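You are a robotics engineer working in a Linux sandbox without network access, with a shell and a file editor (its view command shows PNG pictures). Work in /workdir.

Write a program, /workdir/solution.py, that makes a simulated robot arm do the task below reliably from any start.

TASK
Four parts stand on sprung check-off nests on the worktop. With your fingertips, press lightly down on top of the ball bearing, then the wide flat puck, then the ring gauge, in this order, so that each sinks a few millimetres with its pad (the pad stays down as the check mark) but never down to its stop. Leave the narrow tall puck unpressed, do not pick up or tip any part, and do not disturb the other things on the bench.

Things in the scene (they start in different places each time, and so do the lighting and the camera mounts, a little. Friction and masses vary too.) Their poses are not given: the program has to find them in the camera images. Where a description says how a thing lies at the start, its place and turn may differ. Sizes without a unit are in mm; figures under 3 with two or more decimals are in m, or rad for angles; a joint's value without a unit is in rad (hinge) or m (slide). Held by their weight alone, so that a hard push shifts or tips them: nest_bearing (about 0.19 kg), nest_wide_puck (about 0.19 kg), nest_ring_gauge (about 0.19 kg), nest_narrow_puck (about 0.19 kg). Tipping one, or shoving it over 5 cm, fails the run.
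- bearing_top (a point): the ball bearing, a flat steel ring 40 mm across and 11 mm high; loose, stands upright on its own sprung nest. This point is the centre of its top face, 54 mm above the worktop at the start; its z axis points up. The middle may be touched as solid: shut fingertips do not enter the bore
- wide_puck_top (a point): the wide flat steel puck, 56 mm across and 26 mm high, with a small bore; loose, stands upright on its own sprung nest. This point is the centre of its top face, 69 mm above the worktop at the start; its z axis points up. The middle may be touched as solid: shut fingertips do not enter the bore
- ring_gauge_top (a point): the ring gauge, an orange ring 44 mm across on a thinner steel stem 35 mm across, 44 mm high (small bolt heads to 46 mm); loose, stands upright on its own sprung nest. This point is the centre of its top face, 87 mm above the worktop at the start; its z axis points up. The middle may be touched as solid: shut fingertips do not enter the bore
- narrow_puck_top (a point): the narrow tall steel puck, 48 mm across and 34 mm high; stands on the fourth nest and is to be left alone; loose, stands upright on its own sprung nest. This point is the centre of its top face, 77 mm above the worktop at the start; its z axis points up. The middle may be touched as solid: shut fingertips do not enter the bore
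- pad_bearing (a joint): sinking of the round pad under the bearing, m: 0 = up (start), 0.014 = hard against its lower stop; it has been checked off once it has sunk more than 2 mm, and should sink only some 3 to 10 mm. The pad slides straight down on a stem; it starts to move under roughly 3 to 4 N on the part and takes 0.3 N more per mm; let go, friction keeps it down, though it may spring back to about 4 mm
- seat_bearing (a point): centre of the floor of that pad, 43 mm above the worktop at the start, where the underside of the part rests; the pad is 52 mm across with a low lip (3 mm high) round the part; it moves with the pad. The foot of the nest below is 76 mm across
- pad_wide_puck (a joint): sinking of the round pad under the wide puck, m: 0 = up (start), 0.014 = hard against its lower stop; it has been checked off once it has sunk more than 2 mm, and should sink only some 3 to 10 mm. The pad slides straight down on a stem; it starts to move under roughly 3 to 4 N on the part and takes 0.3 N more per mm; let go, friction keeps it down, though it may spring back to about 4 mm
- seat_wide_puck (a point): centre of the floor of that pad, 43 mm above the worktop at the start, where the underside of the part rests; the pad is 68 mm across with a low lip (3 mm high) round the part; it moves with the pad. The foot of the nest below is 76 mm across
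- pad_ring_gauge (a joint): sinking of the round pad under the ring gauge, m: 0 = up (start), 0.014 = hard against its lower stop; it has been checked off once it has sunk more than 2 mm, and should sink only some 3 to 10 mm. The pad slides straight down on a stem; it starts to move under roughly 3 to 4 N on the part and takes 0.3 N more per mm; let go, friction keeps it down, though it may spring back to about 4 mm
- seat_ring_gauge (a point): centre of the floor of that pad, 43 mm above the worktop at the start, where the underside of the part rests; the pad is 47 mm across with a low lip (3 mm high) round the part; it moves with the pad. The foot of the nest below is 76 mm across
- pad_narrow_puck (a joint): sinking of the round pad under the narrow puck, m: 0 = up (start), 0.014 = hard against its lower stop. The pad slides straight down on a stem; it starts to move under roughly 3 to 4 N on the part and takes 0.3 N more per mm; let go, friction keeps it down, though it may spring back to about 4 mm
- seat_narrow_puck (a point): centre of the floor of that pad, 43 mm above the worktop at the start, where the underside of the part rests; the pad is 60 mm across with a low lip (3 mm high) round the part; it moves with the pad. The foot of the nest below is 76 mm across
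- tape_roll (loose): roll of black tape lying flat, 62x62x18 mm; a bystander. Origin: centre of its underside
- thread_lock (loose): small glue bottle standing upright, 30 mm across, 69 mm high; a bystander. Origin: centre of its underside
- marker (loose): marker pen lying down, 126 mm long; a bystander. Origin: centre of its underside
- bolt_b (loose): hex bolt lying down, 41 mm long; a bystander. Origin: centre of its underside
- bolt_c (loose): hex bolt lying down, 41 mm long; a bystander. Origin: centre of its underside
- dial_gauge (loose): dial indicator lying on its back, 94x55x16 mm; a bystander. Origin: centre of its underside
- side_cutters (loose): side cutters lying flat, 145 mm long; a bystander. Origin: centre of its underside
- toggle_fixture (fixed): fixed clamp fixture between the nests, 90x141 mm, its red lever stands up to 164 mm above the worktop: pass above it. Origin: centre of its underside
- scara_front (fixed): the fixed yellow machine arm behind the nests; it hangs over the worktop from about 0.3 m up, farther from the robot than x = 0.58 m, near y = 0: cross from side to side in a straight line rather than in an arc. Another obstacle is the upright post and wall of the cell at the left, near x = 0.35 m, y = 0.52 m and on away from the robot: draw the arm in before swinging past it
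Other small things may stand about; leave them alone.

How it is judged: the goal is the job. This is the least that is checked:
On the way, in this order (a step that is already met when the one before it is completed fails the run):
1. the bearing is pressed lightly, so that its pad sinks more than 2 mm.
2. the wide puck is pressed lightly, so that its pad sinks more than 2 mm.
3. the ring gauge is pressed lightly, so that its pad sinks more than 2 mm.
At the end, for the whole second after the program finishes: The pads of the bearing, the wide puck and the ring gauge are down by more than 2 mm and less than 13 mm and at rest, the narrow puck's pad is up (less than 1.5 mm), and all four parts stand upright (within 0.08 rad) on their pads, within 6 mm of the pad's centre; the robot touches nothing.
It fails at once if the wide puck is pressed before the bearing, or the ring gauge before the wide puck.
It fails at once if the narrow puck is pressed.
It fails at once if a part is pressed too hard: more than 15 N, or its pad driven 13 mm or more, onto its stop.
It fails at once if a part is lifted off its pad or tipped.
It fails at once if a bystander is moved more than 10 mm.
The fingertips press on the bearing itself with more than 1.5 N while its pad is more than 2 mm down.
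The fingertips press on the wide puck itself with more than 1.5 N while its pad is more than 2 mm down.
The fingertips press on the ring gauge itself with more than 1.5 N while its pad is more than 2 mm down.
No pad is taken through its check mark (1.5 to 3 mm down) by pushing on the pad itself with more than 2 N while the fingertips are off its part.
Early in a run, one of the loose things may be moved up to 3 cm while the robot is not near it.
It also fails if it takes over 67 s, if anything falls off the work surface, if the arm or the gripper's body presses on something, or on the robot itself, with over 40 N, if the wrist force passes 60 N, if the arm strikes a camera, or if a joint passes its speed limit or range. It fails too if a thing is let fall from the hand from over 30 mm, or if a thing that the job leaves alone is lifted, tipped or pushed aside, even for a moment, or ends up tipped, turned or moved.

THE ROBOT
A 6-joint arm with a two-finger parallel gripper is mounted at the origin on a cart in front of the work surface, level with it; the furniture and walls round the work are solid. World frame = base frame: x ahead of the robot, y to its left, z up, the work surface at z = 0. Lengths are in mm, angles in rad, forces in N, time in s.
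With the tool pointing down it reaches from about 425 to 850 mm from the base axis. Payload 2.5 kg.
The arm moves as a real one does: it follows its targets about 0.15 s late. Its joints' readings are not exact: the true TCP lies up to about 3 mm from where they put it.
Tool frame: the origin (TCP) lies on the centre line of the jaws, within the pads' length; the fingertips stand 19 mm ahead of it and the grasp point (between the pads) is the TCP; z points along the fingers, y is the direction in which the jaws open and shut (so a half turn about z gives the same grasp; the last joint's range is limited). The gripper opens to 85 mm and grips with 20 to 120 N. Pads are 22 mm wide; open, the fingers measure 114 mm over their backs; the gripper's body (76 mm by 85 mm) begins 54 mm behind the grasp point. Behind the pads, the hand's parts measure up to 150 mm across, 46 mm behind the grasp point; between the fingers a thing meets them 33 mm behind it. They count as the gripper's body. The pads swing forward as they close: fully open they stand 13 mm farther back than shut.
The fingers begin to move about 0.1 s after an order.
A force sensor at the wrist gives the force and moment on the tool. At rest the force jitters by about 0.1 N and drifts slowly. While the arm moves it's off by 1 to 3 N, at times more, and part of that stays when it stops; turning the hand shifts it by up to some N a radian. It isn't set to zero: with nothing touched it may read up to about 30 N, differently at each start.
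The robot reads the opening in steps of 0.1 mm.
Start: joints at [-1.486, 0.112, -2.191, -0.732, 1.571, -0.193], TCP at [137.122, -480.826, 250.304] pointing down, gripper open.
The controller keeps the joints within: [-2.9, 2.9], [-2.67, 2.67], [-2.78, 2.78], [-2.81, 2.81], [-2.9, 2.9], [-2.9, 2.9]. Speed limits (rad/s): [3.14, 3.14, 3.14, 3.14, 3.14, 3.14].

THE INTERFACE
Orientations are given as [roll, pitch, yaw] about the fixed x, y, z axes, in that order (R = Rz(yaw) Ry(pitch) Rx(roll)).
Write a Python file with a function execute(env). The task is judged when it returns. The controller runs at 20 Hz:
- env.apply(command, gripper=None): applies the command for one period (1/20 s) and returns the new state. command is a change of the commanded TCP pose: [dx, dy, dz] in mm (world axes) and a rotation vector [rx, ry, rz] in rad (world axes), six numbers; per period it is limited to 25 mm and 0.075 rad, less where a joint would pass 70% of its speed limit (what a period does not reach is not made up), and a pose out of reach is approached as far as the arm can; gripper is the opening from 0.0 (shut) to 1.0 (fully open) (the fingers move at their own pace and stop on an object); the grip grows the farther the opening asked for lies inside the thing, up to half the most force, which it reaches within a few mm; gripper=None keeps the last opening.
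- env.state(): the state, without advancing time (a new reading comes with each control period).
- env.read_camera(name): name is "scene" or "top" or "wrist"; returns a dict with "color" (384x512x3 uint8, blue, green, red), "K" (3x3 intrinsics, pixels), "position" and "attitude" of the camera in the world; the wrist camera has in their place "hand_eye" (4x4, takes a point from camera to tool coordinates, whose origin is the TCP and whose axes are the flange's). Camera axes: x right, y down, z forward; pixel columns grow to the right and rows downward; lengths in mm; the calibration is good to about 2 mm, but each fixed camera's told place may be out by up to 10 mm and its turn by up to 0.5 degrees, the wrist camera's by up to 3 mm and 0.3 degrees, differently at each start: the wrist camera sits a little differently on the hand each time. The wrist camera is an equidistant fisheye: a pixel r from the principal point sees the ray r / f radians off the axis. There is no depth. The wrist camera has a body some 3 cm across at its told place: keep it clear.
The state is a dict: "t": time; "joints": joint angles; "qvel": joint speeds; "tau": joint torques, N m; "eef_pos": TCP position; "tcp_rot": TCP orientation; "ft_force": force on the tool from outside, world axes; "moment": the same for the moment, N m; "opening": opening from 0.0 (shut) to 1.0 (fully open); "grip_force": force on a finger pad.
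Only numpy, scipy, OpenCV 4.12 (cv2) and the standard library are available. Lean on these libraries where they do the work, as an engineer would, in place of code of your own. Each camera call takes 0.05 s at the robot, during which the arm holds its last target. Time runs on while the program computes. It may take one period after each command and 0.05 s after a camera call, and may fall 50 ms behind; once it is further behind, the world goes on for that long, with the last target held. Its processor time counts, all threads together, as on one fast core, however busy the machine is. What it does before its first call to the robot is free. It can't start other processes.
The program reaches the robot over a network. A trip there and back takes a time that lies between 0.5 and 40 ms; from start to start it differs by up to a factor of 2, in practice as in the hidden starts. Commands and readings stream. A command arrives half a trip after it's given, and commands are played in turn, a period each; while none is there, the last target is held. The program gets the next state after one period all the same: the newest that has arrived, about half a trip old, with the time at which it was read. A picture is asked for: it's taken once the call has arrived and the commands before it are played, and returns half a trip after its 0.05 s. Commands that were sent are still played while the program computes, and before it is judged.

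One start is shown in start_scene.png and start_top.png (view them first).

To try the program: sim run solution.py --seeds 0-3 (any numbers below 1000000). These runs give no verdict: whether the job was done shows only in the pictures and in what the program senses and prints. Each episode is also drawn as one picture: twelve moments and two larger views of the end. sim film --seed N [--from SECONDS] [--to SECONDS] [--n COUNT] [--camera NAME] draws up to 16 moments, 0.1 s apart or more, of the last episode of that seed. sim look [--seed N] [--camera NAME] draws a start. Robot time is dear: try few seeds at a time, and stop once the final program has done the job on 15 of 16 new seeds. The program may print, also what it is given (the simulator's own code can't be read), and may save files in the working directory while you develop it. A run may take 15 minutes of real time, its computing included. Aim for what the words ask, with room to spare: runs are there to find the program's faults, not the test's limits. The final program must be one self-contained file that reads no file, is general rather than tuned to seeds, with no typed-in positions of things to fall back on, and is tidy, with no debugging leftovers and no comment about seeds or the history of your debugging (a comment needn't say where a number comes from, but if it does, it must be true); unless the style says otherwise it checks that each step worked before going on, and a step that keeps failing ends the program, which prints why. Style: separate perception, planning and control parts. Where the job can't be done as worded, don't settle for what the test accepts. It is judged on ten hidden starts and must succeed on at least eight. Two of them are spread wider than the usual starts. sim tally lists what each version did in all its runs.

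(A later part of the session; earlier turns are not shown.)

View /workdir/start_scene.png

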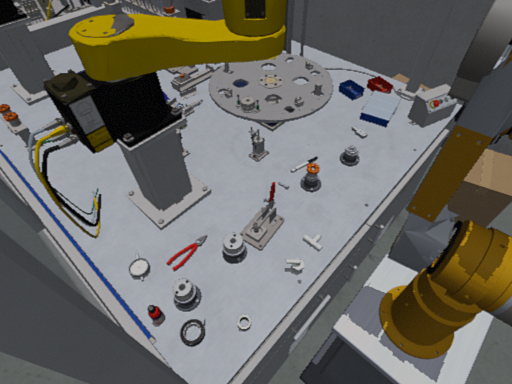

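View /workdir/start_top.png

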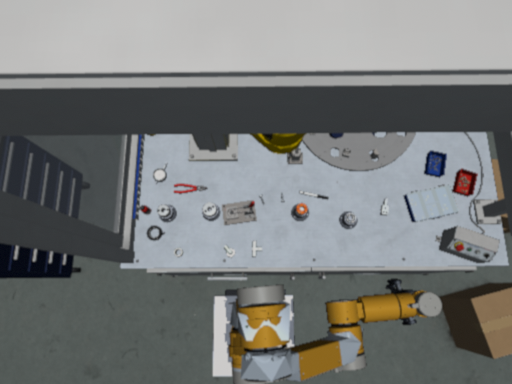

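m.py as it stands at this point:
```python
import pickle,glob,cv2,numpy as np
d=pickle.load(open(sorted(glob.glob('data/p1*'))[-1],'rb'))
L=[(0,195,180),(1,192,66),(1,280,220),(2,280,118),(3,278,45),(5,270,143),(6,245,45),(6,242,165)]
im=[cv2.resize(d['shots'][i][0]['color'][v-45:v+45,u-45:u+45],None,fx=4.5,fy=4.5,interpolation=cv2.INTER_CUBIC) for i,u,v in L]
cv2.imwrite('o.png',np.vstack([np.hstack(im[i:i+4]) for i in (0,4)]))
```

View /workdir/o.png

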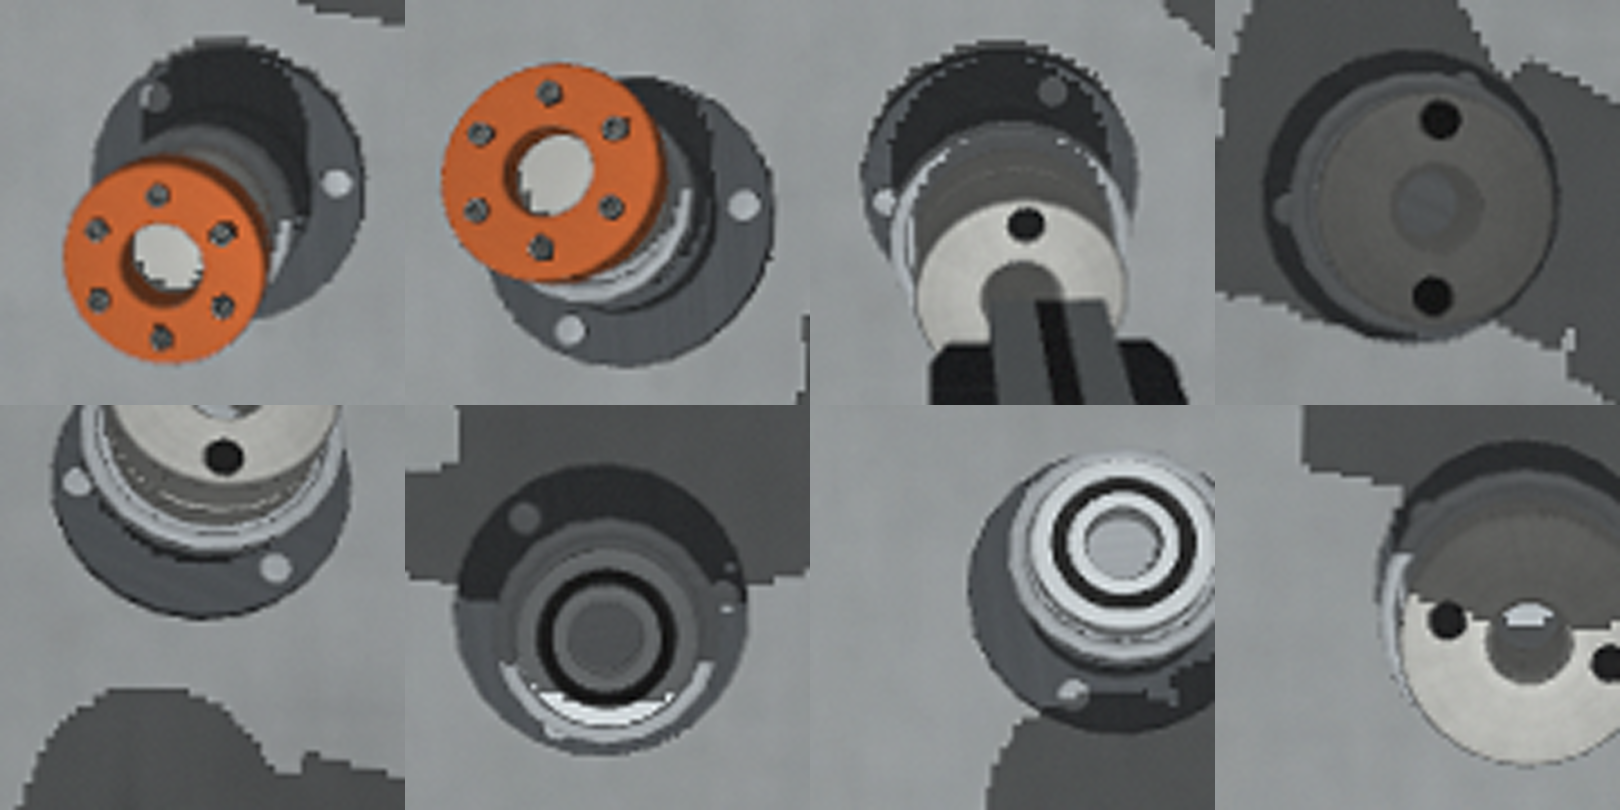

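```bash
cd /workdir; cat > m.py <<'E'
import pickle,glob,cv2,numpy as np
from scipy.spatial.transform import Rotation as Ro
d=pickle.load(open(sorted(glob.glob('data/p1*'))[-1],'rb'))
def cam(i):
    c,s=d['shots'][i];T=np.eye(4);T[:3,:3]=Ro.from_euler('xyz',s['tcp_rot']).as_matrix();T[:3,3]=s['eef_pos'];return c,T@c['hand_eye']
def back(i,u,v,z):
    c,T=cam(i);p=(np.array([u,v])-c['K'][:2,2])/c['K'][0,0];t=np.linalg.norm(p);r=T[:3,:3]@np.r_[p/t*np.sin(t),np.cos(t)];return T[:3,3]+r*(z-T[2,3])/r[2]
def rect(i,p):
    c,T=cam(i);a=np.arange(-200,200)/4;X,Y=np.meshgrid(p[0]-a,p[1]+a);P=(np.dstack([X,Y,0*X+p[2]])-T[:3,3])@T[:3,:3]
    r=np.hypot(P[...,0],P[...,1]);u=(P[...,:2]*(np.arctan2(r,P[...,2])/r)[...,None]*c['K'][0,0]+c['K'][:2,2]).astype('f')
    im=cv2.remap(c['color'],u[...,0],u[...,1],cv2.INTER_CUBIC)
    for k in range(-40,41,5): cv2.line(im,(200+4*k,197 if k%10 else 193),(200+4*k,203),(0,255,0));cv2.line(im,(197,200+4*k),(203,200+4*k),(0,255,0))
    return im
L=[(0,186.5,192.5,87),(1,180,59,87),(1,282,240,69),(2,284,119,69),(5,269.5,149.5,54),(6,245.5,31,54),(6,242,173,69),(6,242,173,77),(0,201,175,4),(1,197,70,4),(5,268.5,143,4),(6,245,41,4)]
im=[]
for i,u,v,z in L: p=back(i,u,v,z);print(i,p.round(1));im.append(rect(i,p))
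cv2.imwrite('o.png',np.vstack([np.hstack(im[i:i+4]) for i in (0,4,8)]))
E
python3 m.py
```

View /workdir/o.png

```text
0 [ 534.3 -371.1   87. ]
1 [ 534.3 -369.7   87. ]
1 [ 440.9 -189.3   69. ]
2 [ 441.8 -192.3   69. ]
5 [454.4 198.9  54. ]
6 [477.9 199.6  54. ]
6 [481.1 339.8  69. ]
6 [480.6 338.   77. ]
0 [ 536.  -369.8    4. ]
1 [ 536.4 -368.9    4. ]
5 [454.  198.7   4. ]
6 [480.9 199.1   4. ]
```

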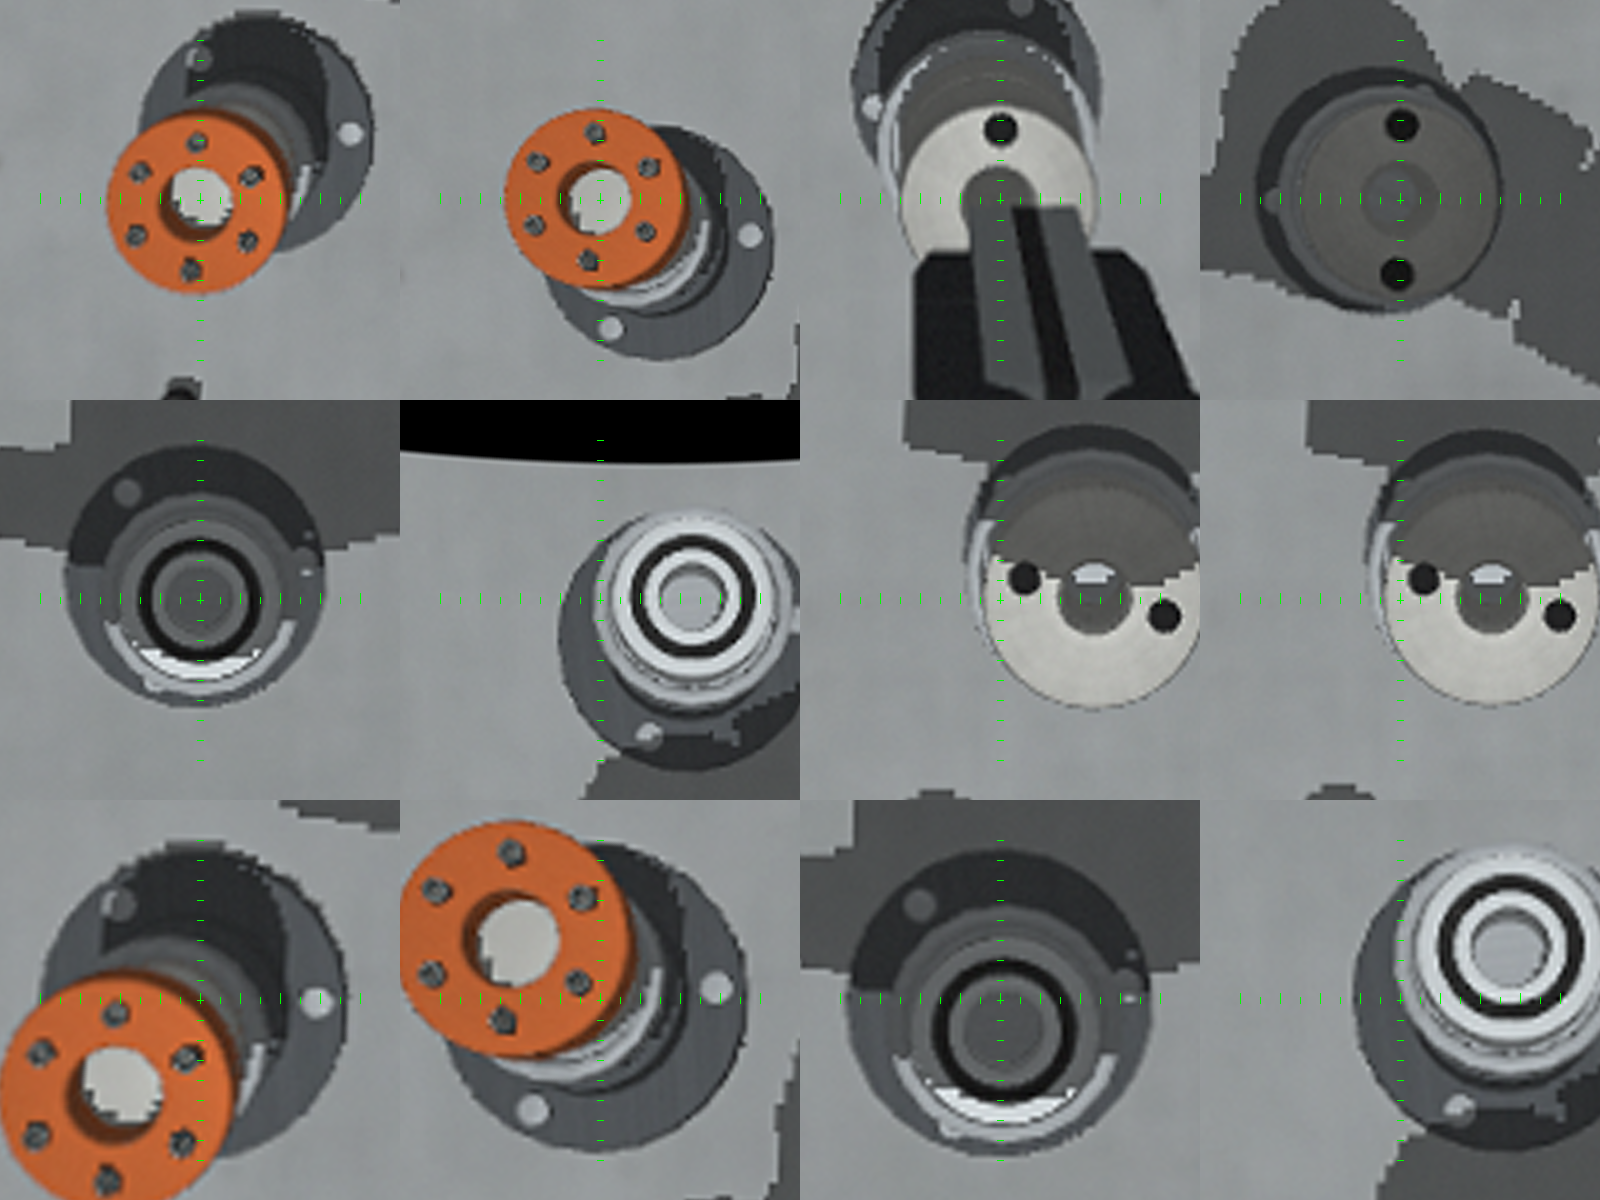

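```bash
cd /workdir; cat > solution.py <<'E'
"""Check off three parts on their sprung nests by pressing them with the shut fingertips.

Perception: each part on its nest is a stack of coaxial circles of known size and height,
            matched against the edges in the wrist camera's pictures.
Planning:   the hand travels above the clamp lever, crosses the bench in a straight lane
            and goes down to a part only vertically.
Control:    the top of a part is found by touch and pushed a set depth below that.

Lengths are in mm, forces in N, times in s.
"""
from dataclasses import dataclass
from itertools import product

import cv2
import numpy as np
from scipy.ndimage import maximum_filter
from scipy.spatial.transform import Rotation


class StepFailed(Exception):
    """A step did not work; the message says why."""


@dataclass(frozen=True)
class Part:
    name: str
    top: float          # height of the top face before pressing
    radii: tuple        # circles that show on the top face, rim first
    pad_radius: float


BEARING = Part("bearing", 54.0, (20.0, 15.5, 12.3, 8.5), 26.0)
WIDE_PUCK = Part("wide puck", 69.0, (28.0, 9.0), 34.0)
RING_GAUGE = Part("ring gauge", 87.0, (22.0, 10.0), 23.5)
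NARROW_PUCK = Part("narrow puck", 77.0, (24.0, 9.0), 30.0)
PARTS = (BEARING, WIDE_PUCK, RING_GAUGE, NARROW_PUCK)
PRESS_ORDER = (BEARING, WIDE_PUCK, RING_GAUGE)

FOOT_RADIUS, FOOT_HEIGHT, LIP_HEIGHT = 38.0, 4.0, 46.0
TIP_AHEAD, TIP_HALF_WIDTH = 19.0, 11.0


# ---------------------------------------------------------------- perception

EDGE_CONTRAST = 0.03    # gradient of log brightness, per mm, that counts as half an edge
MIN_SCORE = 0.30        # least match score that counts as a part
NEST_SPACING = 60.0     # two matches closer than this are the same nest


class View:
    """A wrist picture with the pose it was taken from."""

    def __init__(self, shot, state):
        tool = np.eye(4)
        tool[:3, :3] = Rotation.from_euler("xyz", state["tcp_rot"]).as_matrix()
        tool[:3, 3] = state["eef_pos"]
        self.pose = tool @ shot["hand_eye"]
        self.K = shot["K"]
        # In log brightness an edge is as strong in shadow as in the light.
        self.image = np.log(shot["color"][..., ::2].astype(np.float32) + 12.0)
        tip = tool @ [TIP_HALF_WIDTH, 0.0, TIP_AHEAD, 1.0]
        self.last_free_row = self.project(tip[:3])[1]   # the hand fills the rows below

    def project(self, points):
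        """Pixels of world points in the equidistant fisheye."""
        p = (points - self.pose[:3, 3]) @ self.pose[:3, :3]
        off_axis = np.maximum(np.hypot(p[..., 0], p[..., 1]), 1e-9)
        scale = self.K[0, 0] * np.arctan2(off_axis, p[..., 2]) / off_axis
        return p[..., :2] * scale[..., None] + self.K[:2, 2]

    def edges(self, xs, ys, height):
        """Edges on a level grid: (strength * cos 2a, strength * sin 2a, visible)."""
        x, y = np.meshgrid(xs, ys)
        pixels = self.project(np.dstack([x, y, np.full_like(x, height)])).astype(np.float32)
        u, v = pixels[..., 0], pixels[..., 1]
        visible = (u > 2) & (u < self.image.shape[1] - 3) & (v > 2) & (v < self.last_free_row)
        plane = cv2.remap(self.image, u, v, cv2.INTER_LINEAR, borderMode=cv2.BORDER_REPLICATE)
        per_mm = 1.0 / (32.0 * (xs[1] - xs[0]))
        gx = cv2.Scharr(plane, cv2.CV_32F, 1, 0, scale=per_mm)
        gy = cv2.Scharr(plane, cv2.CV_32F, 0, 1, scale=per_mm)
        xx, yy, xy = (gx * gx).mean(2), (gy * gy).mean(2), (gx * gy).mean(2)
        size = np.sqrt(xx + yy) + 1e-6
        gain = visible / (size * (size + EDGE_CONTRAST))
        return np.stack([(xx - yy) * gain, 2.0 * xy * gain, visible]).astype(np.float32)


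def circles_of(part):
    """The model of a part on its nest: (height, radius, weight) for each circle."""
    inner = part.radii[1:]
    return ([(FOOT_HEIGHT, FOOT_RADIUS, 0.3), (LIP_HEIGHT, part.pad_radius, 0.15),
             (part.top, part.radii[0], 0.35)]
            + [(part.top, radius, 0.2 / len(inner)) for radius in inner])


def circle_response(edges, radius, step):
    """For a circle round each cell: edge support along it, and how much of it was seen."""
    half = int(radius / step) + 3
    y, x = np.mgrid[-half:half + 1, -half:half + 1] * step
    ring = np.exp(-0.5 * ((np.hypot(x, y) - radius) / (0.6 * step)) ** 2)
    ring /= ring.sum()
    angle = 2.0 * np.arctan2(y, x)
    cos, sin, seen = (cv2.filter2D(layer, -1, kernel, borderType=cv2.BORDER_CONSTANT)
                      for layer, kernel in zip(edges, (ring * np.cos(angle), ring * np.sin(angle), ring)))
    return np.stack([cos + sin, seen])


def score_maps(views, xs, ys):
    """For each kind of part, how well it fits at each grid place, over all the views."""
    heights = {height for part in PARTS for height, _, _ in circles_of(part)}
    edges = {height: sum(view.edges(xs, ys, height) for view in views) for height in heights}
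    maps = {}
    for part in PARTS:
        support, seen = sum(weight * circle_response(edges[height], radius, xs[1] - xs[0])
                            for height, radius, weight in circles_of(part))
        maps[part] = support / np.maximum(seen, 1.0)
    return maps


def best_places(score, xs, ys, count):
    """The highest separate peaks of a score map, as (score, xy)."""
    rows, cols = np.nonzero((score == maximum_filter(score, 25)) & (score > 0.0))
    order = np.argsort(-score[rows, cols])[:count]
    return [(float(score[r, c]), np.array([xs[c], ys[r]])) for r, c in zip(rows[order], cols[order])]


def find_parts(views, x_range, y_range):
    """Places of the parts, each on a nest of its own; those not seen well are left out."""
    xs, ys = np.arange(*x_range, 1.5), np.arange(*y_range, 1.5)
    maps = score_maps(views, xs, ys)
    options = [[(part, score, xy) for score, xy in best_places(maps[part], xs, ys, 4) if score > MIN_SCORE]
               + [None] for part in PARTS]
    layouts = ([match for match in choice if match] for choice in product(*options))
    layouts = [layout for layout in layouts
               if all(np.linalg.norm(a[2] - b[2]) > NEST_SPACING
                      for i, a in enumerate(layout) for b in layout[:i])]
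    best = max(layouts, key=lambda layout: sum(score for _, score, _ in layout))
    return {part: xy for part, _, xy in best}


def identify_near(view, xy, reach=40.0):
    """The best fitting part within `reach` of a place, as (part, score, xy)."""
    offsets = np.arange(-reach - 60.0, reach + 60.0, 1.0)
    xs, ys = xy[0] + offsets, xy[1] + offsets
    within = np.hypot(*np.meshgrid(offsets, offsets)) <= reach
    matches = [(part, *peak) for part, score in score_maps([view], xs, ys).items()
               for peak in best_places(score * within, xs, ys, 1)]
    return max(matches, key=lambda match: match[1], default=(None, 0.0, xy))


# ------------------------------------------------------------------ planning

# Pointing down, with the camera on the right: away from the cell wall and the machine arm.
HAND_DOWN = Rotation.from_euler("xyz", [np.pi, 0.0, -np.pi / 2])
LANE_X = 450.0          # within reach and well short of the machine arm
TRAVEL_Z = 215.0        # the fingertips clear the clamp lever by 30 mm
SURVEY_Z = 250.0
SEARCH_X, SEARCH_Y = (270.0, 720.0), (-580.0, 540.0)


def survey_stops(from_y):
    """Camera stops along the lane, starting at the nearer end."""
    ys = np.linspace(-400.0, 410.0, 10)
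    return [np.array([LANE_X, y, SURVEY_Z]) for y in (ys if from_y < 0.0 else ys[::-1])]


def route(start, goal):
    """Waypoints between two places at travel height; long moves go by the lane."""
    if abs(goal[1] - start[1]) < 60.0:
        return [goal]
    corners = [np.array([LANE_X, end[1], end[2]]) for end in (start, goal) if abs(end[0] - LANE_X) > 20.0]
    return corners + [goal]


def above(xy, z=TRAVEL_Z):
    return np.array([xy[0], xy[1], z])


# ------------------------------------------------------------------- control

PERIOD = 0.05
SPEED, ACCELERATION = 400.0, 1200.0     # peak values for free moves
CREEP = 0.5             # descent per period near a part
TOUCH_FORCE = 1.8       # well under the force that starts a pad moving
FORCE_LIMIT = 10.0
STANDOFF = 10.0         # fingertips above the part when the slow descent starts
PRESS_DEPTH = 6.5
HEIGHT_ERROR = 4.0      # how far the felt top may lie from the nominal one
CHECK_DEPTH = 3.0       # a pressed part must stay at least this far down


class Arm:
    """Straight moves of the shut hand, keeping count of the commanded position."""

    def __init__(self, env):
        self.env = env
        self.state = env.state()
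        self.target = self.position.copy()

    @property
    def position(self):
        return np.asarray(self.state["eef_pos"], float)

    def step(self, shift=(0.0, 0.0, 0.0), turn=(0.0, 0.0, 0.0)):
        self.target = self.target + shift
        self.state = self.env.apply(np.concatenate([shift, turn]), 0.0)

    def settle(self):
        """Hold until the arm has come to rest."""
        for count in range(20):
            before = self.position
            self.step()
            if count >= 4 and np.linalg.norm(self.position - before) < 0.15:
                return

    def glide(self, goal, turn=np.zeros(3)):
        """Command a smooth straight move, without waiting for the arm to catch up."""
        shift = goal - self.target
        length = np.linalg.norm(shift)
        duration = max(1.5 * length / SPEED, np.sqrt(6.0 * length / ACCELERATION),
                       2.0 * np.linalg.norm(turn), PERIOD)
        u = np.linspace(0.0, 1.0, int(np.ceil(duration / PERIOD)) + 1)
        for share in np.diff(u * u * (3.0 - 2.0 * u)):
            self.step(shift * share, turn * share)

    def move(self, waypoints, tolerance=1.5):
        """Go through the waypoints and come to rest on the last, pointing down."""
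        for _ in range(3):
            self.glide(waypoints[0], self.tilt())
            for point in waypoints[1:]:
                self.glide(point)
            self.settle()
            self.target = self.position.copy()
            waypoints = waypoints[-1:]
            if np.linalg.norm(waypoints[0] - self.position) < tolerance and np.linalg.norm(self.tilt()) < 0.03:
                return
        raise StepFailed(f"the arm did not reach {waypoints[0].round()}")

    def tilt(self):
        return (HAND_DOWN * Rotation.from_euler("xyz", self.state["tcp_rot"]).inv()).as_rotvec()

    def resting_force(self):
        """Vertical force reading, averaged at rest."""
        readings = []
        for _ in range(4):
            self.step()
            readings.append(self.state["ft_force"][2])
        return float(np.mean(readings))

    def look(self):
        shot = self.env.read_camera("wrist")
        self.step()
        return View(shot, self.state)


def creep_down(arm, free_floor, floor):
    """Descend slowly to PRESS_DEPTH below the first lasting touch.

    Without a touch the descent ends at TCP height `free_floor`, with one at `floor` at the lowest.
    Returns the TCP height of the touch (None without one) and the force held at the bottom.
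    """
    zero = arm.resting_force()
    touch, holding = None, []
    for _ in range(120):
        force = arm.state["ft_force"][2] - zero
        if force > FORCE_LIMIT:
            arm.glide(arm.position + [0.0, 0.0, STANDOFF])
            raise StepFailed(f"the fingertips met {force:.0f} N, more than a sprung pad gives")
        if force < TOUCH_FORCE:
            touch = None
        elif touch is None:
            touch = arm.position[2]
        bottom = free_floor if touch is None else max(touch - PRESS_DEPTH, floor)
        drop = np.clip(arm.target[2] - bottom, 0.0, CREEP)
        holding = holding + [force] if drop < 1e-3 else []
        if len(holding) >= 8:
            return touch, float(np.mean(holding[-4:]))
        arm.step((0.0, 0.0, -drop))
    raise StepFailed("the force reading did not settle during the press")


def press(arm, part, xy):
    """Press the part below the hand, then feel that it has stayed down."""
    nominal = part.top + TIP_AHEAD
    arm.move([above(xy, nominal + STANDOFF)])
    touch, force = creep_down(arm, nominal - PRESS_DEPTH, nominal - PRESS_DEPTH - HEIGHT_ERROR)
    if touch is None:
        raise StepFailed(f"no contact with the {part.name}")
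    depth = touch - arm.position[2]
    arm.move([above(xy, touch + 2.0)])
    again, _ = creep_down(arm, touch - CHECK_DEPTH, touch - CHECK_DEPTH)
    if again is not None:
        raise StepFailed(f"the {part.name} did not stay down")
    print(f"{part.name} at {xy.round()}: top felt {touch - nominal:+.1f} mm from nominal, "
          f"pressed {depth:.1f} mm with {force:.1f} N, stayed down")


# ---------------------------------------------------------------------- task

def survey(arm):
    """Photograph the bench from the lane and return the places of the parts."""
    views = []
    for stop in survey_stops(arm.position[1]):
        arm.move([stop], tolerance=12.0)
        views.append(arm.look())
    return find_parts(views, SEARCH_X, SEARCH_Y)


def centre_over(arm, part, xy):
    """Bring the hand over the part, making sure which part it is and that it has not moved."""
    for _ in range(3):
        arm.move(route(arm.position, above(xy)))
        seen, score, found = identify_near(arm.look(), xy)
        moved = np.linalg.norm(found - xy)
        if score > MIN_SCORE and moved < 6.0:
            if seen is not part:
                raise StepFailed(f"the {seen.name} stands where the {part.name} was expected")
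            return found
        xy = found
    raise StepFailed(f"lost sight of the {part.name}")


def execute(env):
    arm = Arm(env)
    try:
        places = survey(arm)
        for part in PRESS_ORDER:
            xy = centre_over(arm, part, places[part])
            press(arm, part, xy)
            arm.move([above(xy)])
    except StepFailed as failure:
        print("stopped:", failure)
E
cat > t1.py <<'E'
import pickle,glob,time,numpy as np,solution as S
d=pickle.load(open(sorted(glob.glob('data/p1*'))[-1],'rb'))
V=[S.View(*s) for s in d['shots']]
t=time.process_time();P=S.find_parts(V,S.SEARCH_X,S.SEARCH_Y);print(time.process_time()-t,{p.name:v for p,v in P.items()})
xs,ys=np.arange(*S.SEARCH_X,1.5),np.arange(*S.SEARCH_Y,1.5)
for p,m in S.score_maps(V,xs,ys).items(): print(p.name,[(round(s,2),tuple(x.round().astype(int).tolist())) for s,x in S.best_places(m,xs,ys,6)])
for p,xy in P.items():
  for i,v in enumerate(V):
    if -100<xy[1]-v.pose[1,3]<110:
        t=time.process_time();r=S.identify_near(v,xy);print(p.name,i,r[0].name,r[1:],time.process_time()-t)
E
python3 t1.py
```

```text
1.6495153660000001 {'bearing': array([454.5, 198.5]), 'wide puck': array([457.5, 338. ]), 'ring gauge': array([ 535.5, -370. ]), 'narrow puck': array([ 444., -193.])}
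bearing [(0.66, (454, 198)), (0.41, (537, -368)), (0.36, (444, -194)), (0.25, (340, 306)), (0.23, (459, 340)), (0.18, (638, 406))]
wide puck [(0.52, (444, -193)), (0.49, (454, 198)), (0.48, (458, 338)), (0.43, (538, -368)), (0.19, (459, -460)), (0.14, (621, 400))]
ring gauge [(0.65, (536, -370)), (0.5, (454, 198)), (0.43, (444, -193)), (0.31, (458, 338)), (0.17, (352, 306)), (0.15, (612, 388))]
narrow puck [(0.58, (444, -193)), (0.58, (537, -370)), (0.49, (454, 198)), (0.38, (459, 338)), (0.16, (618, 394)), (0.16, (460, -463))]
bearing 5 bearing (0.6991106271743774, array([454.5, 199.5])) 0.11221302000000044
bearing 6 bearing (0.7072125673294067, array([454.5, 198.5])) 0.10742654399999996
wide puck 6 wide puck (0.5118778347969055, array([458.5, 339. ])) 0.11012031700000069
ring gauge 0 ring gauge (0.677270770072937, array([ 535.5, -370. ])) 0.10773536400000072
ring gauge 1 ring gauge (0.6844695806503296, array([ 536.5, -370. ])) 0.1089161359999995
narrow puck 2 wide puck (0.6148080825805664, array([ 444., -193.])) 0.10712326399999927
```

```bash
cd /workdir; python3 - <<'E'
s=open('solution.py').read()
old=s[s.index("    ring = np.exp(-0.5"):s.index("    return np.stack([cos + sin")]
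new='''    ring, band = (np.exp(-0.5 * ((np.hypot(x, y) - radius) / width) ** 2) for width in (0.6 * step, 2.5))
    ring, band = ring / ring.sum(), band / band.sum()
    sharp = ring - band     # edges beside the circle count against it
    angle = 2.0 * np.arctan2(y, x)
    cos, sin, seen = (cv2.filter2D(layer, -1, kernel, borderType=cv2.BORDER_CONSTANT)
                      for layer, kernel in zip(edges, (sharp * np.cos(angle), sharp * np.sin(angle), ring)))
'''
s=s.replace(old,new).replace("half = int(radius / step) + 3","half = int((radius + 7.0) / step)").replace("MIN_SCORE = 0.30","MIN_SCORE = 0.08")
open('solution.py','w').write(s)
E
python3 t1.py
cat > dev.py <<'E'
import sys,pickle,time,numpy as np
sys.path.insert(0,'/workdir')
import solution as S
class Rec:
    def __init__(s,e): s.e=e;s.log=[];s.shots=[]
    def state(s): return s.e.state()
    def apply(s,c,g=None):
        r=s.e.apply(c,g);s.log.append((np.array(c),r));return r
    def read_camera(s,n):
        r=s.e.read_camera(n);s.shots.append((r,len(s.log)));return r
def execute(env):
    r=Rec(env);fixed={n:env.read_camera(n) for n in('top','scene')};f0=env.state()['ft_force']
    try: S.execute(r)
    finally:
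        name='data/r_%d.pkl'%(time.time()*1000);print(name)
        pickle.dump(dict(log=r.log,shots=[(c,r.log[i][1]) for c,i in r.shots],fixed=fixed),open(name,'wb'))
E
```

```text
1.753437781 {'bearing': array([454.5, 198.5]), 'wide puck': array([457.5, 338. ]), 'ring gauge': array([ 535.5, -370. ]), 'narrow puck': array([ 442.5, -193. ])}
bearing [(0.11, (454, 198)), (0.06, (537, -368)), (0.05, (444, -194)), (0.04, (459, 340)), (0.03, (636, 406)), (0.03, (718, 158))]
wide puck [(0.12, (458, 338)), (0.11, (444, -193)), (0.08, (454, 198)), (0.08, (537, -370)), (0.05, (460, -460)), (0.04, (704, 258))]
ring gauge [(0.19, (536, -370)), (0.08, (444, -193)), (0.07, (454, 198)), (0.07, (459, 338)), (0.04, (612, 386)), (0.04, (520, -397))]
narrow puck [(0.14, (537, -370)), (0.14, (442, -193)), (0.09, (459, 338)), (0.07, (454, 198)), (0.04, (618, 394)), (0.04, (704, 260))]
bearing 5 bearing (0.17104019224643707, array([454.5, 199.5])) 0.11366701099999954
bearing 6 bearing (0.15426765382289886, array([454.5, 198.5])) 0.11147707900000015
wide puck 6 wide puck (0.17206846177577972, array([458.5, 339. ])) 0.11427930199999992
ring gauge 0 ring gauge (0.25494658946990967, array([ 535.5, -370. ])) 0.11465423200000036
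ring gauge 1 ring gauge (0.2589951157569885, array([ 536.5, -370. ])) 0.11529906300000015
narrow puck 2 narrow puck (0.1920272558927536, array([ 442.5, -192. ])) 0.11559521399999984
```

```bash
cd /workdir; sed -i 's/MIN_SCORE = 0.08/MIN_SCORE = 0.06/' solution.py; sim run dev.py --seeds 1-3
```

```text
seed 1: ran (42.0 s, 2.62 s of it while the program computed)
  peaks (forces smoothed over 0.04 s; joint_speed as a share of its limit): {'wrist_N': 5.5, 'joint_speed': 0.35}
  printed:
    bearing at [516. 367.]: top felt +0.3 mm from nominal, pressed 7.1 mm with 5.3 N, stayed down
    wide puck at [ 442. -157.]: top felt +0.3 mm from nominal, pressed 6.9 mm with 5.0 N, stayed down
    ring gauge at [399. 209.]: top felt -0.1 mm from nominal, pressed 6.6 mm with 5.4 N, stayed down
    data/r_1799222794719.pkl
seed 2: ran (41.68 s, 2.45 s of it while the program computed)
  peaks (forces smoothed over 0.04 s; joint_speed as a share of its limit): {'wrist_N': 5.7, 'joint_speed': 0.33}
  printed:
    bearing at [423. 224.]: top felt +0.3 mm from nominal, pressed 7.1 mm with 5.3 N, stayed down
    wide puck at [ 506. -115.]: top felt +0.3 mm from nominal, pressed 6.7 mm with 5.6 N, stayed down
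    ring gauge at [ 510. -310.]: top felt -0.1 mm from nominal, pressed 6.9 mm with 5.5 N, stayed down
    data/r_1799222795250.pkl
seed 3: ran (42.28 s, 2.59 s of it while the program computed)
  peaks (forces smoothed over 0.04 s; joint_speed as a share of its limit): {'wrist_N': 5.53, 'joint_speed': 0.37}
  printed:
    bearing at [396. 215.]: top felt +0.3 mm from nominal, pressed 7.2 mm with 5.4 N, stayed down
    wide puck at [ 476. -175.]: top felt +0.2 mm from nominal, pressed 7.0 mm with 5.4 N, stayed down
    ring gauge at [ 414. -298.]: top felt -0.1 mm from nominal, pressed 6.9 mm with 5.3 N, stayed down
    data/r_1799222794516.pkl
seed 1 drawn, picture: /workdir/pics/film_6_1.png
seed 2 drawn, picture: /workdir/pics/film_6_2.png
seed 3 drawn, picture: /workdir/pics/film_6_3.png
3 run
```

```bash
cd /workdir; cat > t2.py <<'E'
import pickle,glob,time,sys,cv2,numpy as np,solution as S
xs,ys=np.arange(*S.SEARCH_X,1.5),np.arange(*S.SEARCH_Y,1.5)
ims=[]
for f in sorted(glob.glob('data/r_*')):
    d=pickle.load(open(f,'rb'));V=[S.View(*s) for s in d['shots']]
    P=S.find_parts(V[:10],S.SEARCH_X,S.SEARCH_Y);M=S.score_maps(V[:10],xs,ys);print(f)
    for p,xy in P.items():
        near=np.hypot(*np.meshgrid(xs-xy[0],ys-xy[1]))<8
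        print('  %12s'%p.name,xy,[round(float(M[q][near].max()),3) for q in S.PARTS])
    for v in V[10:]:
        c=v.pose[:3,3]+[13,75,0];o=np.arange(-70,70,1.);m=S.score_maps([v],c[0]+o,c[1]+o);print('   hover',[round(float(m[q].max()),3) for q in S.PARTS])
    ims.append(np.hstack([s[0]['color'] for s in d['shots'][10:13]]))
cv2.imwrite('o.png',np.vstack(ims))
d=pickle.load(open(sorted(glob.glob('data/r_*'))[0],'rb'))
k=[i for i,(c,s) in enumerate(d['log']) if s['eef_pos'][2]<90][0]
for c,s in d['log'][k:k+105]: print(round(s['t'],2),c[2].round(2),s['eef_pos'].round(2),s['ft_force'].round(2))
E
python3 t2.py
```

View /workdir/o.png

View /workdir/pics/film_6_2.png

```text
data/r_1799222794516.pkl
       bearing [397.5 215. ] [0.094, 0.056, 0.056, 0.049]
     wide puck [ 475.5 -175. ] [0.029, 0.096, 0.042, 0.054]
    ring gauge [ 415.5 -298. ] [0.061, 0.08, 0.186, 0.129]
   narrow puck [501.  288.5] [0.046, 0.077, 0.093, 0.135]
   hover [0.176, 0.086, 0.093, 0.059]
   hover [0.048, 0.139, 0.071, 0.056]
   hover [0.08, 0.093, 0.233, 0.206]
data/r_1799222794719.pkl
       bearing [517.5 368. ] [0.094, 0.059, 0.056, 0.04]
     wide puck [ 441. -157.] [0.026, 0.117, 0.05, 0.053]
    ring gauge [399. 209.] [0.059, 0.084, 0.185, 0.132]
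   narrow puck [ 397.5 -274. ] [0.039, 0.054, 0.076, 0.126]
   hover [0.143, 0.072, 0.073, 0.091]
   hover [0.055, 0.186, 0.094, 0.07]
   hover [0.077, 0.105, 0.244, 0.192]
data/r_1799222795250.pkl
       bearing [423.  225.5] [0.102, 0.064, 0.075, 0.06]
     wide puck [ 505.5 -115. ] [0.025, 0.134, 0.033, 0.07]
    ring gauge [ 510. -310.] [0.06, 0.086, 0.203, 0.13]
   narrow puck [423. 332.] [0.046, 0.09, 0.117, 0.143]
   hover [0.131, 0.059, 0.081, 0.087]
   hover [0.049, 0.203, 0.073, 0.107]
   hover [0.072, 0.116, 0.271, 0.182]
17.32 0.0 [396.95 215.2   87.92] [ 3.16 -0.88 -1.4 ]
17.37 0.0 [396.63 215.13  84.59] [ 2.97 -0.81 -0.99]
17.42 0.0 [396.75 215.17  83.34] [ 2.81 -0.47 -0.43]
17.47 0.0 [397.09 215.3   83.37] [ 3.07 -0.3   0.04]
17.52 0.0 [397.25 215.36  83.64] [ 2.95 -0.06  0.04]
17.57 0.0 [397.24 215.35  83.78] [ 2.96 -0.16  0.32]
17.62 0.0 [397.05 215.38  83.74] [ 2.88 -0.09  0.26]
17.67 0.0 [396.91 215.36  83.72] [ 3.07 -0.35  0.2 ]
17.72 0.0 [396.81 215.35  83.69] [ 2.98 -0.16  0.37]
17.77 0.0 [396.7  215.33  83.58] [ 3.24 -0.09  0.37]
17.82 -0.5 [396.55 215.26  83.39] [ 2.94 -0.07  0.29]
17.87 -0.5 [396.45 215.26  83.22] [2.81 0.01 0.27]
17.92 -0.5 [396.44 215.24  82.94] [ 3.05 -0.06  0.3 ]
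17.97 -0.5 [396.34 215.21  82.43] [ 3.1  -0.33  0.44]
18.02 -0.5 [396.2  215.17  81.83] [ 2.93 -0.52  0.42]
18.07 -0.5 [396.09 215.13  81.22] [ 2.87 -0.41  0.43]
18.12 -0.5 [396.   215.11  80.65] [ 2.85 -0.34  0.29]
18.17 -0.5 [395.92 215.08  80.08] [ 3.26 -0.72  0.37]
18.22 -0.5 [395.84 215.06  79.54] [ 3.39 -0.54  0.48]
18.27 -0.5 [395.77 215.04  79.  ] [ 3.24 -0.05  0.23]
18.32 -0.5 [395.69 215.02  78.47] [ 3.34 -0.04  0.67]
18.37 -0.5 [395.61 214.99  77.93] [ 2.98 -0.15  0.46]
18.42 -0.5 [395.56 214.92  77.41] [ 2.83 -0.23  0.46]
18.47 -0.5 [395.59 214.93  76.92] [ 2.93 -0.19  0.25]
18.52 -0.5 [395.74 214.98  76.51] [ 3.42 -0.51  0.63]
18.57 -0.5 [395.86 215.    76.06] [ 3.32 -0.22  0.46]
18.62 -0.5 [395.89 215.02  75.57] [ 3.26 -0.16  0.3 ]
18.67 -0.5 [395.96 215.03  75.11] [ 2.93 -0.06  0.38]
18.72 -0.5 [395.98 215.04  74.6 ] [ 2.94 -0.2   0.16]
18.77 -0.5 [396.02 215.04  74.13] [ 2.87 -0.1   0.36]
18.82 -0.5 [396.04 215.06  73.64] [ 2.99 -0.27  0.21]
18.87 -0.5 [396.18 215.1   73.29] [ 1.96 -0.46  3.66]
18.92 -0.5 [396.51 215.23  73.16] [ 2.42 -0.44  4.15]
18.97 -0.5 [396.53 215.22  72.64] [ 2.54 -0.04  3.95]
19.02 -0.5 [396.51 215.23  72.13] [ 2.53 -0.18  3.97]
19.07 -0.5 [396.52 215.22  71.6 ] [ 2.92 -0.34  4.08]
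19.12 -0.5 [396.52 215.22  71.09] [ 2.74 -0.23  4.29]
19.17 -0.5 [396.5  215.22  70.55] [ 3.04 -0.24  4.33]
19.22 -0.5 [396.51 215.21  70.04] [ 2.99 -0.25  4.53]
19.27 -0.5 [396.49 215.22  69.53] [ 2.92 -0.09  5.05]
19.32 -0.5 [396.5  215.21  69.02] [ 3.4  -0.16  4.91]
19.37 -0.5 [396.5  215.21  68.51] [3.28 0.01 5.17]
19.42 -0.5 [396.47 215.21  67.99] [ 3.41 -0.16  5.39]
19.47 -0.49 [396.49 215.2   67.5 ] [3.61 0.24 5.36]
19.52 -0.0 [396.5  215.21  67.01] [ 3.72 -0.01  5.49]
19.57 -0.0 [396.49 215.21  66.54] [3.79 0.43 5.62]
19.62 -0.0 [396.49 215.21  66.29] [3.66 0.19 5.69]
19.67 -0.0 [396.48 215.21  66.17] [3.58 0.2  5.64]
19.72 -0.0 [396.49 215.21  66.13] [3.66 0.2  5.75]
19.77 -0.0 [396.48 215.21  66.12] [3.53 0.11 5.79]
19.82 -0.0 [396.49 215.2   66.11] [3.42 0.11 5.72]
19.87 0.88 [396.49 215.22  66.12] [3.41 0.08 5.69]
19.92 2.11 [396.49 215.2   66.12] [3.44 0.09 5.71]
19.97 2.52 [396.32 215.11  66.15] [3.33 0.13 2.23]
20.02 2.11 [395.57 214.8   66.56] [ 2.85 -0.25 -0.27]
20.07 0.88 [395.18 214.72  68.36] [ 3.13 -0.02 -0.48]
20.12 0.0 [395.35 214.78  70.85] [ 2.81 -0.77 -0.32]
20.17 0.0 [395.64 214.89  72.9 ] [ 2.93 -0.32  0.03]
20.22 0.0 [395.72 214.9   73.92] [ 2.98 -0.12  0.24]
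20.27 0.0 [395.58 214.85  74.2 ] [ 2.89 -0.38  0.2 ]
20.32 0.0 [395.41 214.78  74.19] [ 2.74 -0.13 -0.06]
20.37 0.0 [395.31 214.75  74.13] [ 2.8  -0.31  0.08]
20.42 0.58 [395.23 214.74  74.08] [ 2.89 -0.33 -0.06]
20.47 0.58 [395.19 214.71  74.07] [ 2.93 -0.31  0.06]
20.52 0.0 [395.12 214.7   74.21] [ 2.78 -0.28  0.11]
20.57 0.0 [395.18 214.64  74.49] [ 3.03 -0.35  0.14]
20.62 0.0 [395.57 214.67  74.87] [ 3.01 -0.17  0.09]
20.67 0.0 [395.93 214.71  75.15] [ 2.89 -0.46  0.19]
20.72 0.0 [396.1  214.71  75.24] [ 2.65 -0.33  0.14]
20.77 0.0 [396.21 214.71  75.28] [ 2.67 -0.27 -0.03]
20.82 0.0 [396.28 214.72  75.31] [ 2.91 -0.22  0.2 ]
20.87 0.0 [396.34 214.73  75.33] [ 3.  -0.2  0.2]
20.92 0.0 [396.39 214.74  75.35] [ 2.94 -0.22  0.25]
20.97 0.0 [396.44 214.81  75.39] [ 2.95 -0.11  0.09]
21.02 -0.5 [396.46 214.83  75.39] [ 2.82 -0.11 -0.08]
21.07 -0.5 [396.5  214.83  75.4 ] [ 2.93 -0.25 -0.06]
21.12 -0.5 [396.55 214.86  75.43] [ 2.91 -0.25  0.23]
21.17 -0.5 [396.6  214.9   75.22] [ 3.2  -0.14  0.33]
21.22 -0.5 [396.58 214.89  74.75] [ 3.03 -0.09  0.16]
21.27 -0.5 [396.66 214.93  74.28] [3.07 0.08 0.07]
21.32 -0.5 [396.64 214.9   73.67] [ 3.   -0.09  0.01]
21.37 -0.5 [396.59 214.89  73.06] [ 2.91 -0.06  0.25]
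21.42 -0.5 [396.57 214.88  72.47] [ 2.99 -0.1   0.4 ]
21.47 -0.49 [396.56 214.89  71.91] [3.08 0.04 0.35]
21.52 -0.0 [396.57 214.89  71.38] [3.21 0.09 0.32]
21.57 -0.0 [396.52 214.86  70.86] [ 2.93 -0.17  0.37]
21.62 -0.0 [396.46 214.85  70.54] [ 2.93 -0.37  0.08]
21.67 -0.0 [396.49 214.87  70.47] [ 2.98 -0.23  0.31]
21.72 -0.0 [396.52 214.93  70.47] [ 3.05 -0.3   0.53]
21.77 -0.0 [396.56 214.94  70.51] [ 3.03 -0.25  0.42]
21.82 -0.0 [396.58 214.94  70.52] [ 3.01 -0.18  0.43]
21.87 1.29 [396.58 214.95  70.53] [ 2.97 -0.35  0.27]
21.92 3.67 [396.59 214.94  70.53] [ 3.07 -0.33  0.21]
21.97 5.76 [396.5  214.83  70.96] [ 2.86 -0.09 -0.56]
22.02 7.54 [396.46 214.85  73.02] [ 2.97  0.32 -1.23]
22.07 9.03 [396.42 214.81  77.15] [ 3.44  0.22 -1.47]
22.12 10.22 [396.46 214.85  83.21] [ 2.98 -1.15 -1.1 ]
22.17 11.12 [396.56 214.89  90.95] [ 3.12 -0.84 -1.72]
22.22 11.71 [396.71 214.92 100.15] [ 2.99 -0.23 -1.3 ]
22.27 12.01 [396.39 214.83 110.27] [1.78 0.08 0.31]
22.32 12.01 [396.06 214.79 121.1 ] [ 1.48  0.5  -0.61]
22.37 11.71 [396.25 214.81 132.83] [ 1.95  1.15 -0.1 ]
22.42 11.12 [396.39 214.9  144.8 ] [ 2.86 -0.39  0.77]
22.47 10.22 [396.52 214.93 156.69] [ 2.07 -0.08  1.76]
22.52 9.03 [396.58 214.98 168.21] [ 2.88 -0.21  0.98]
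```

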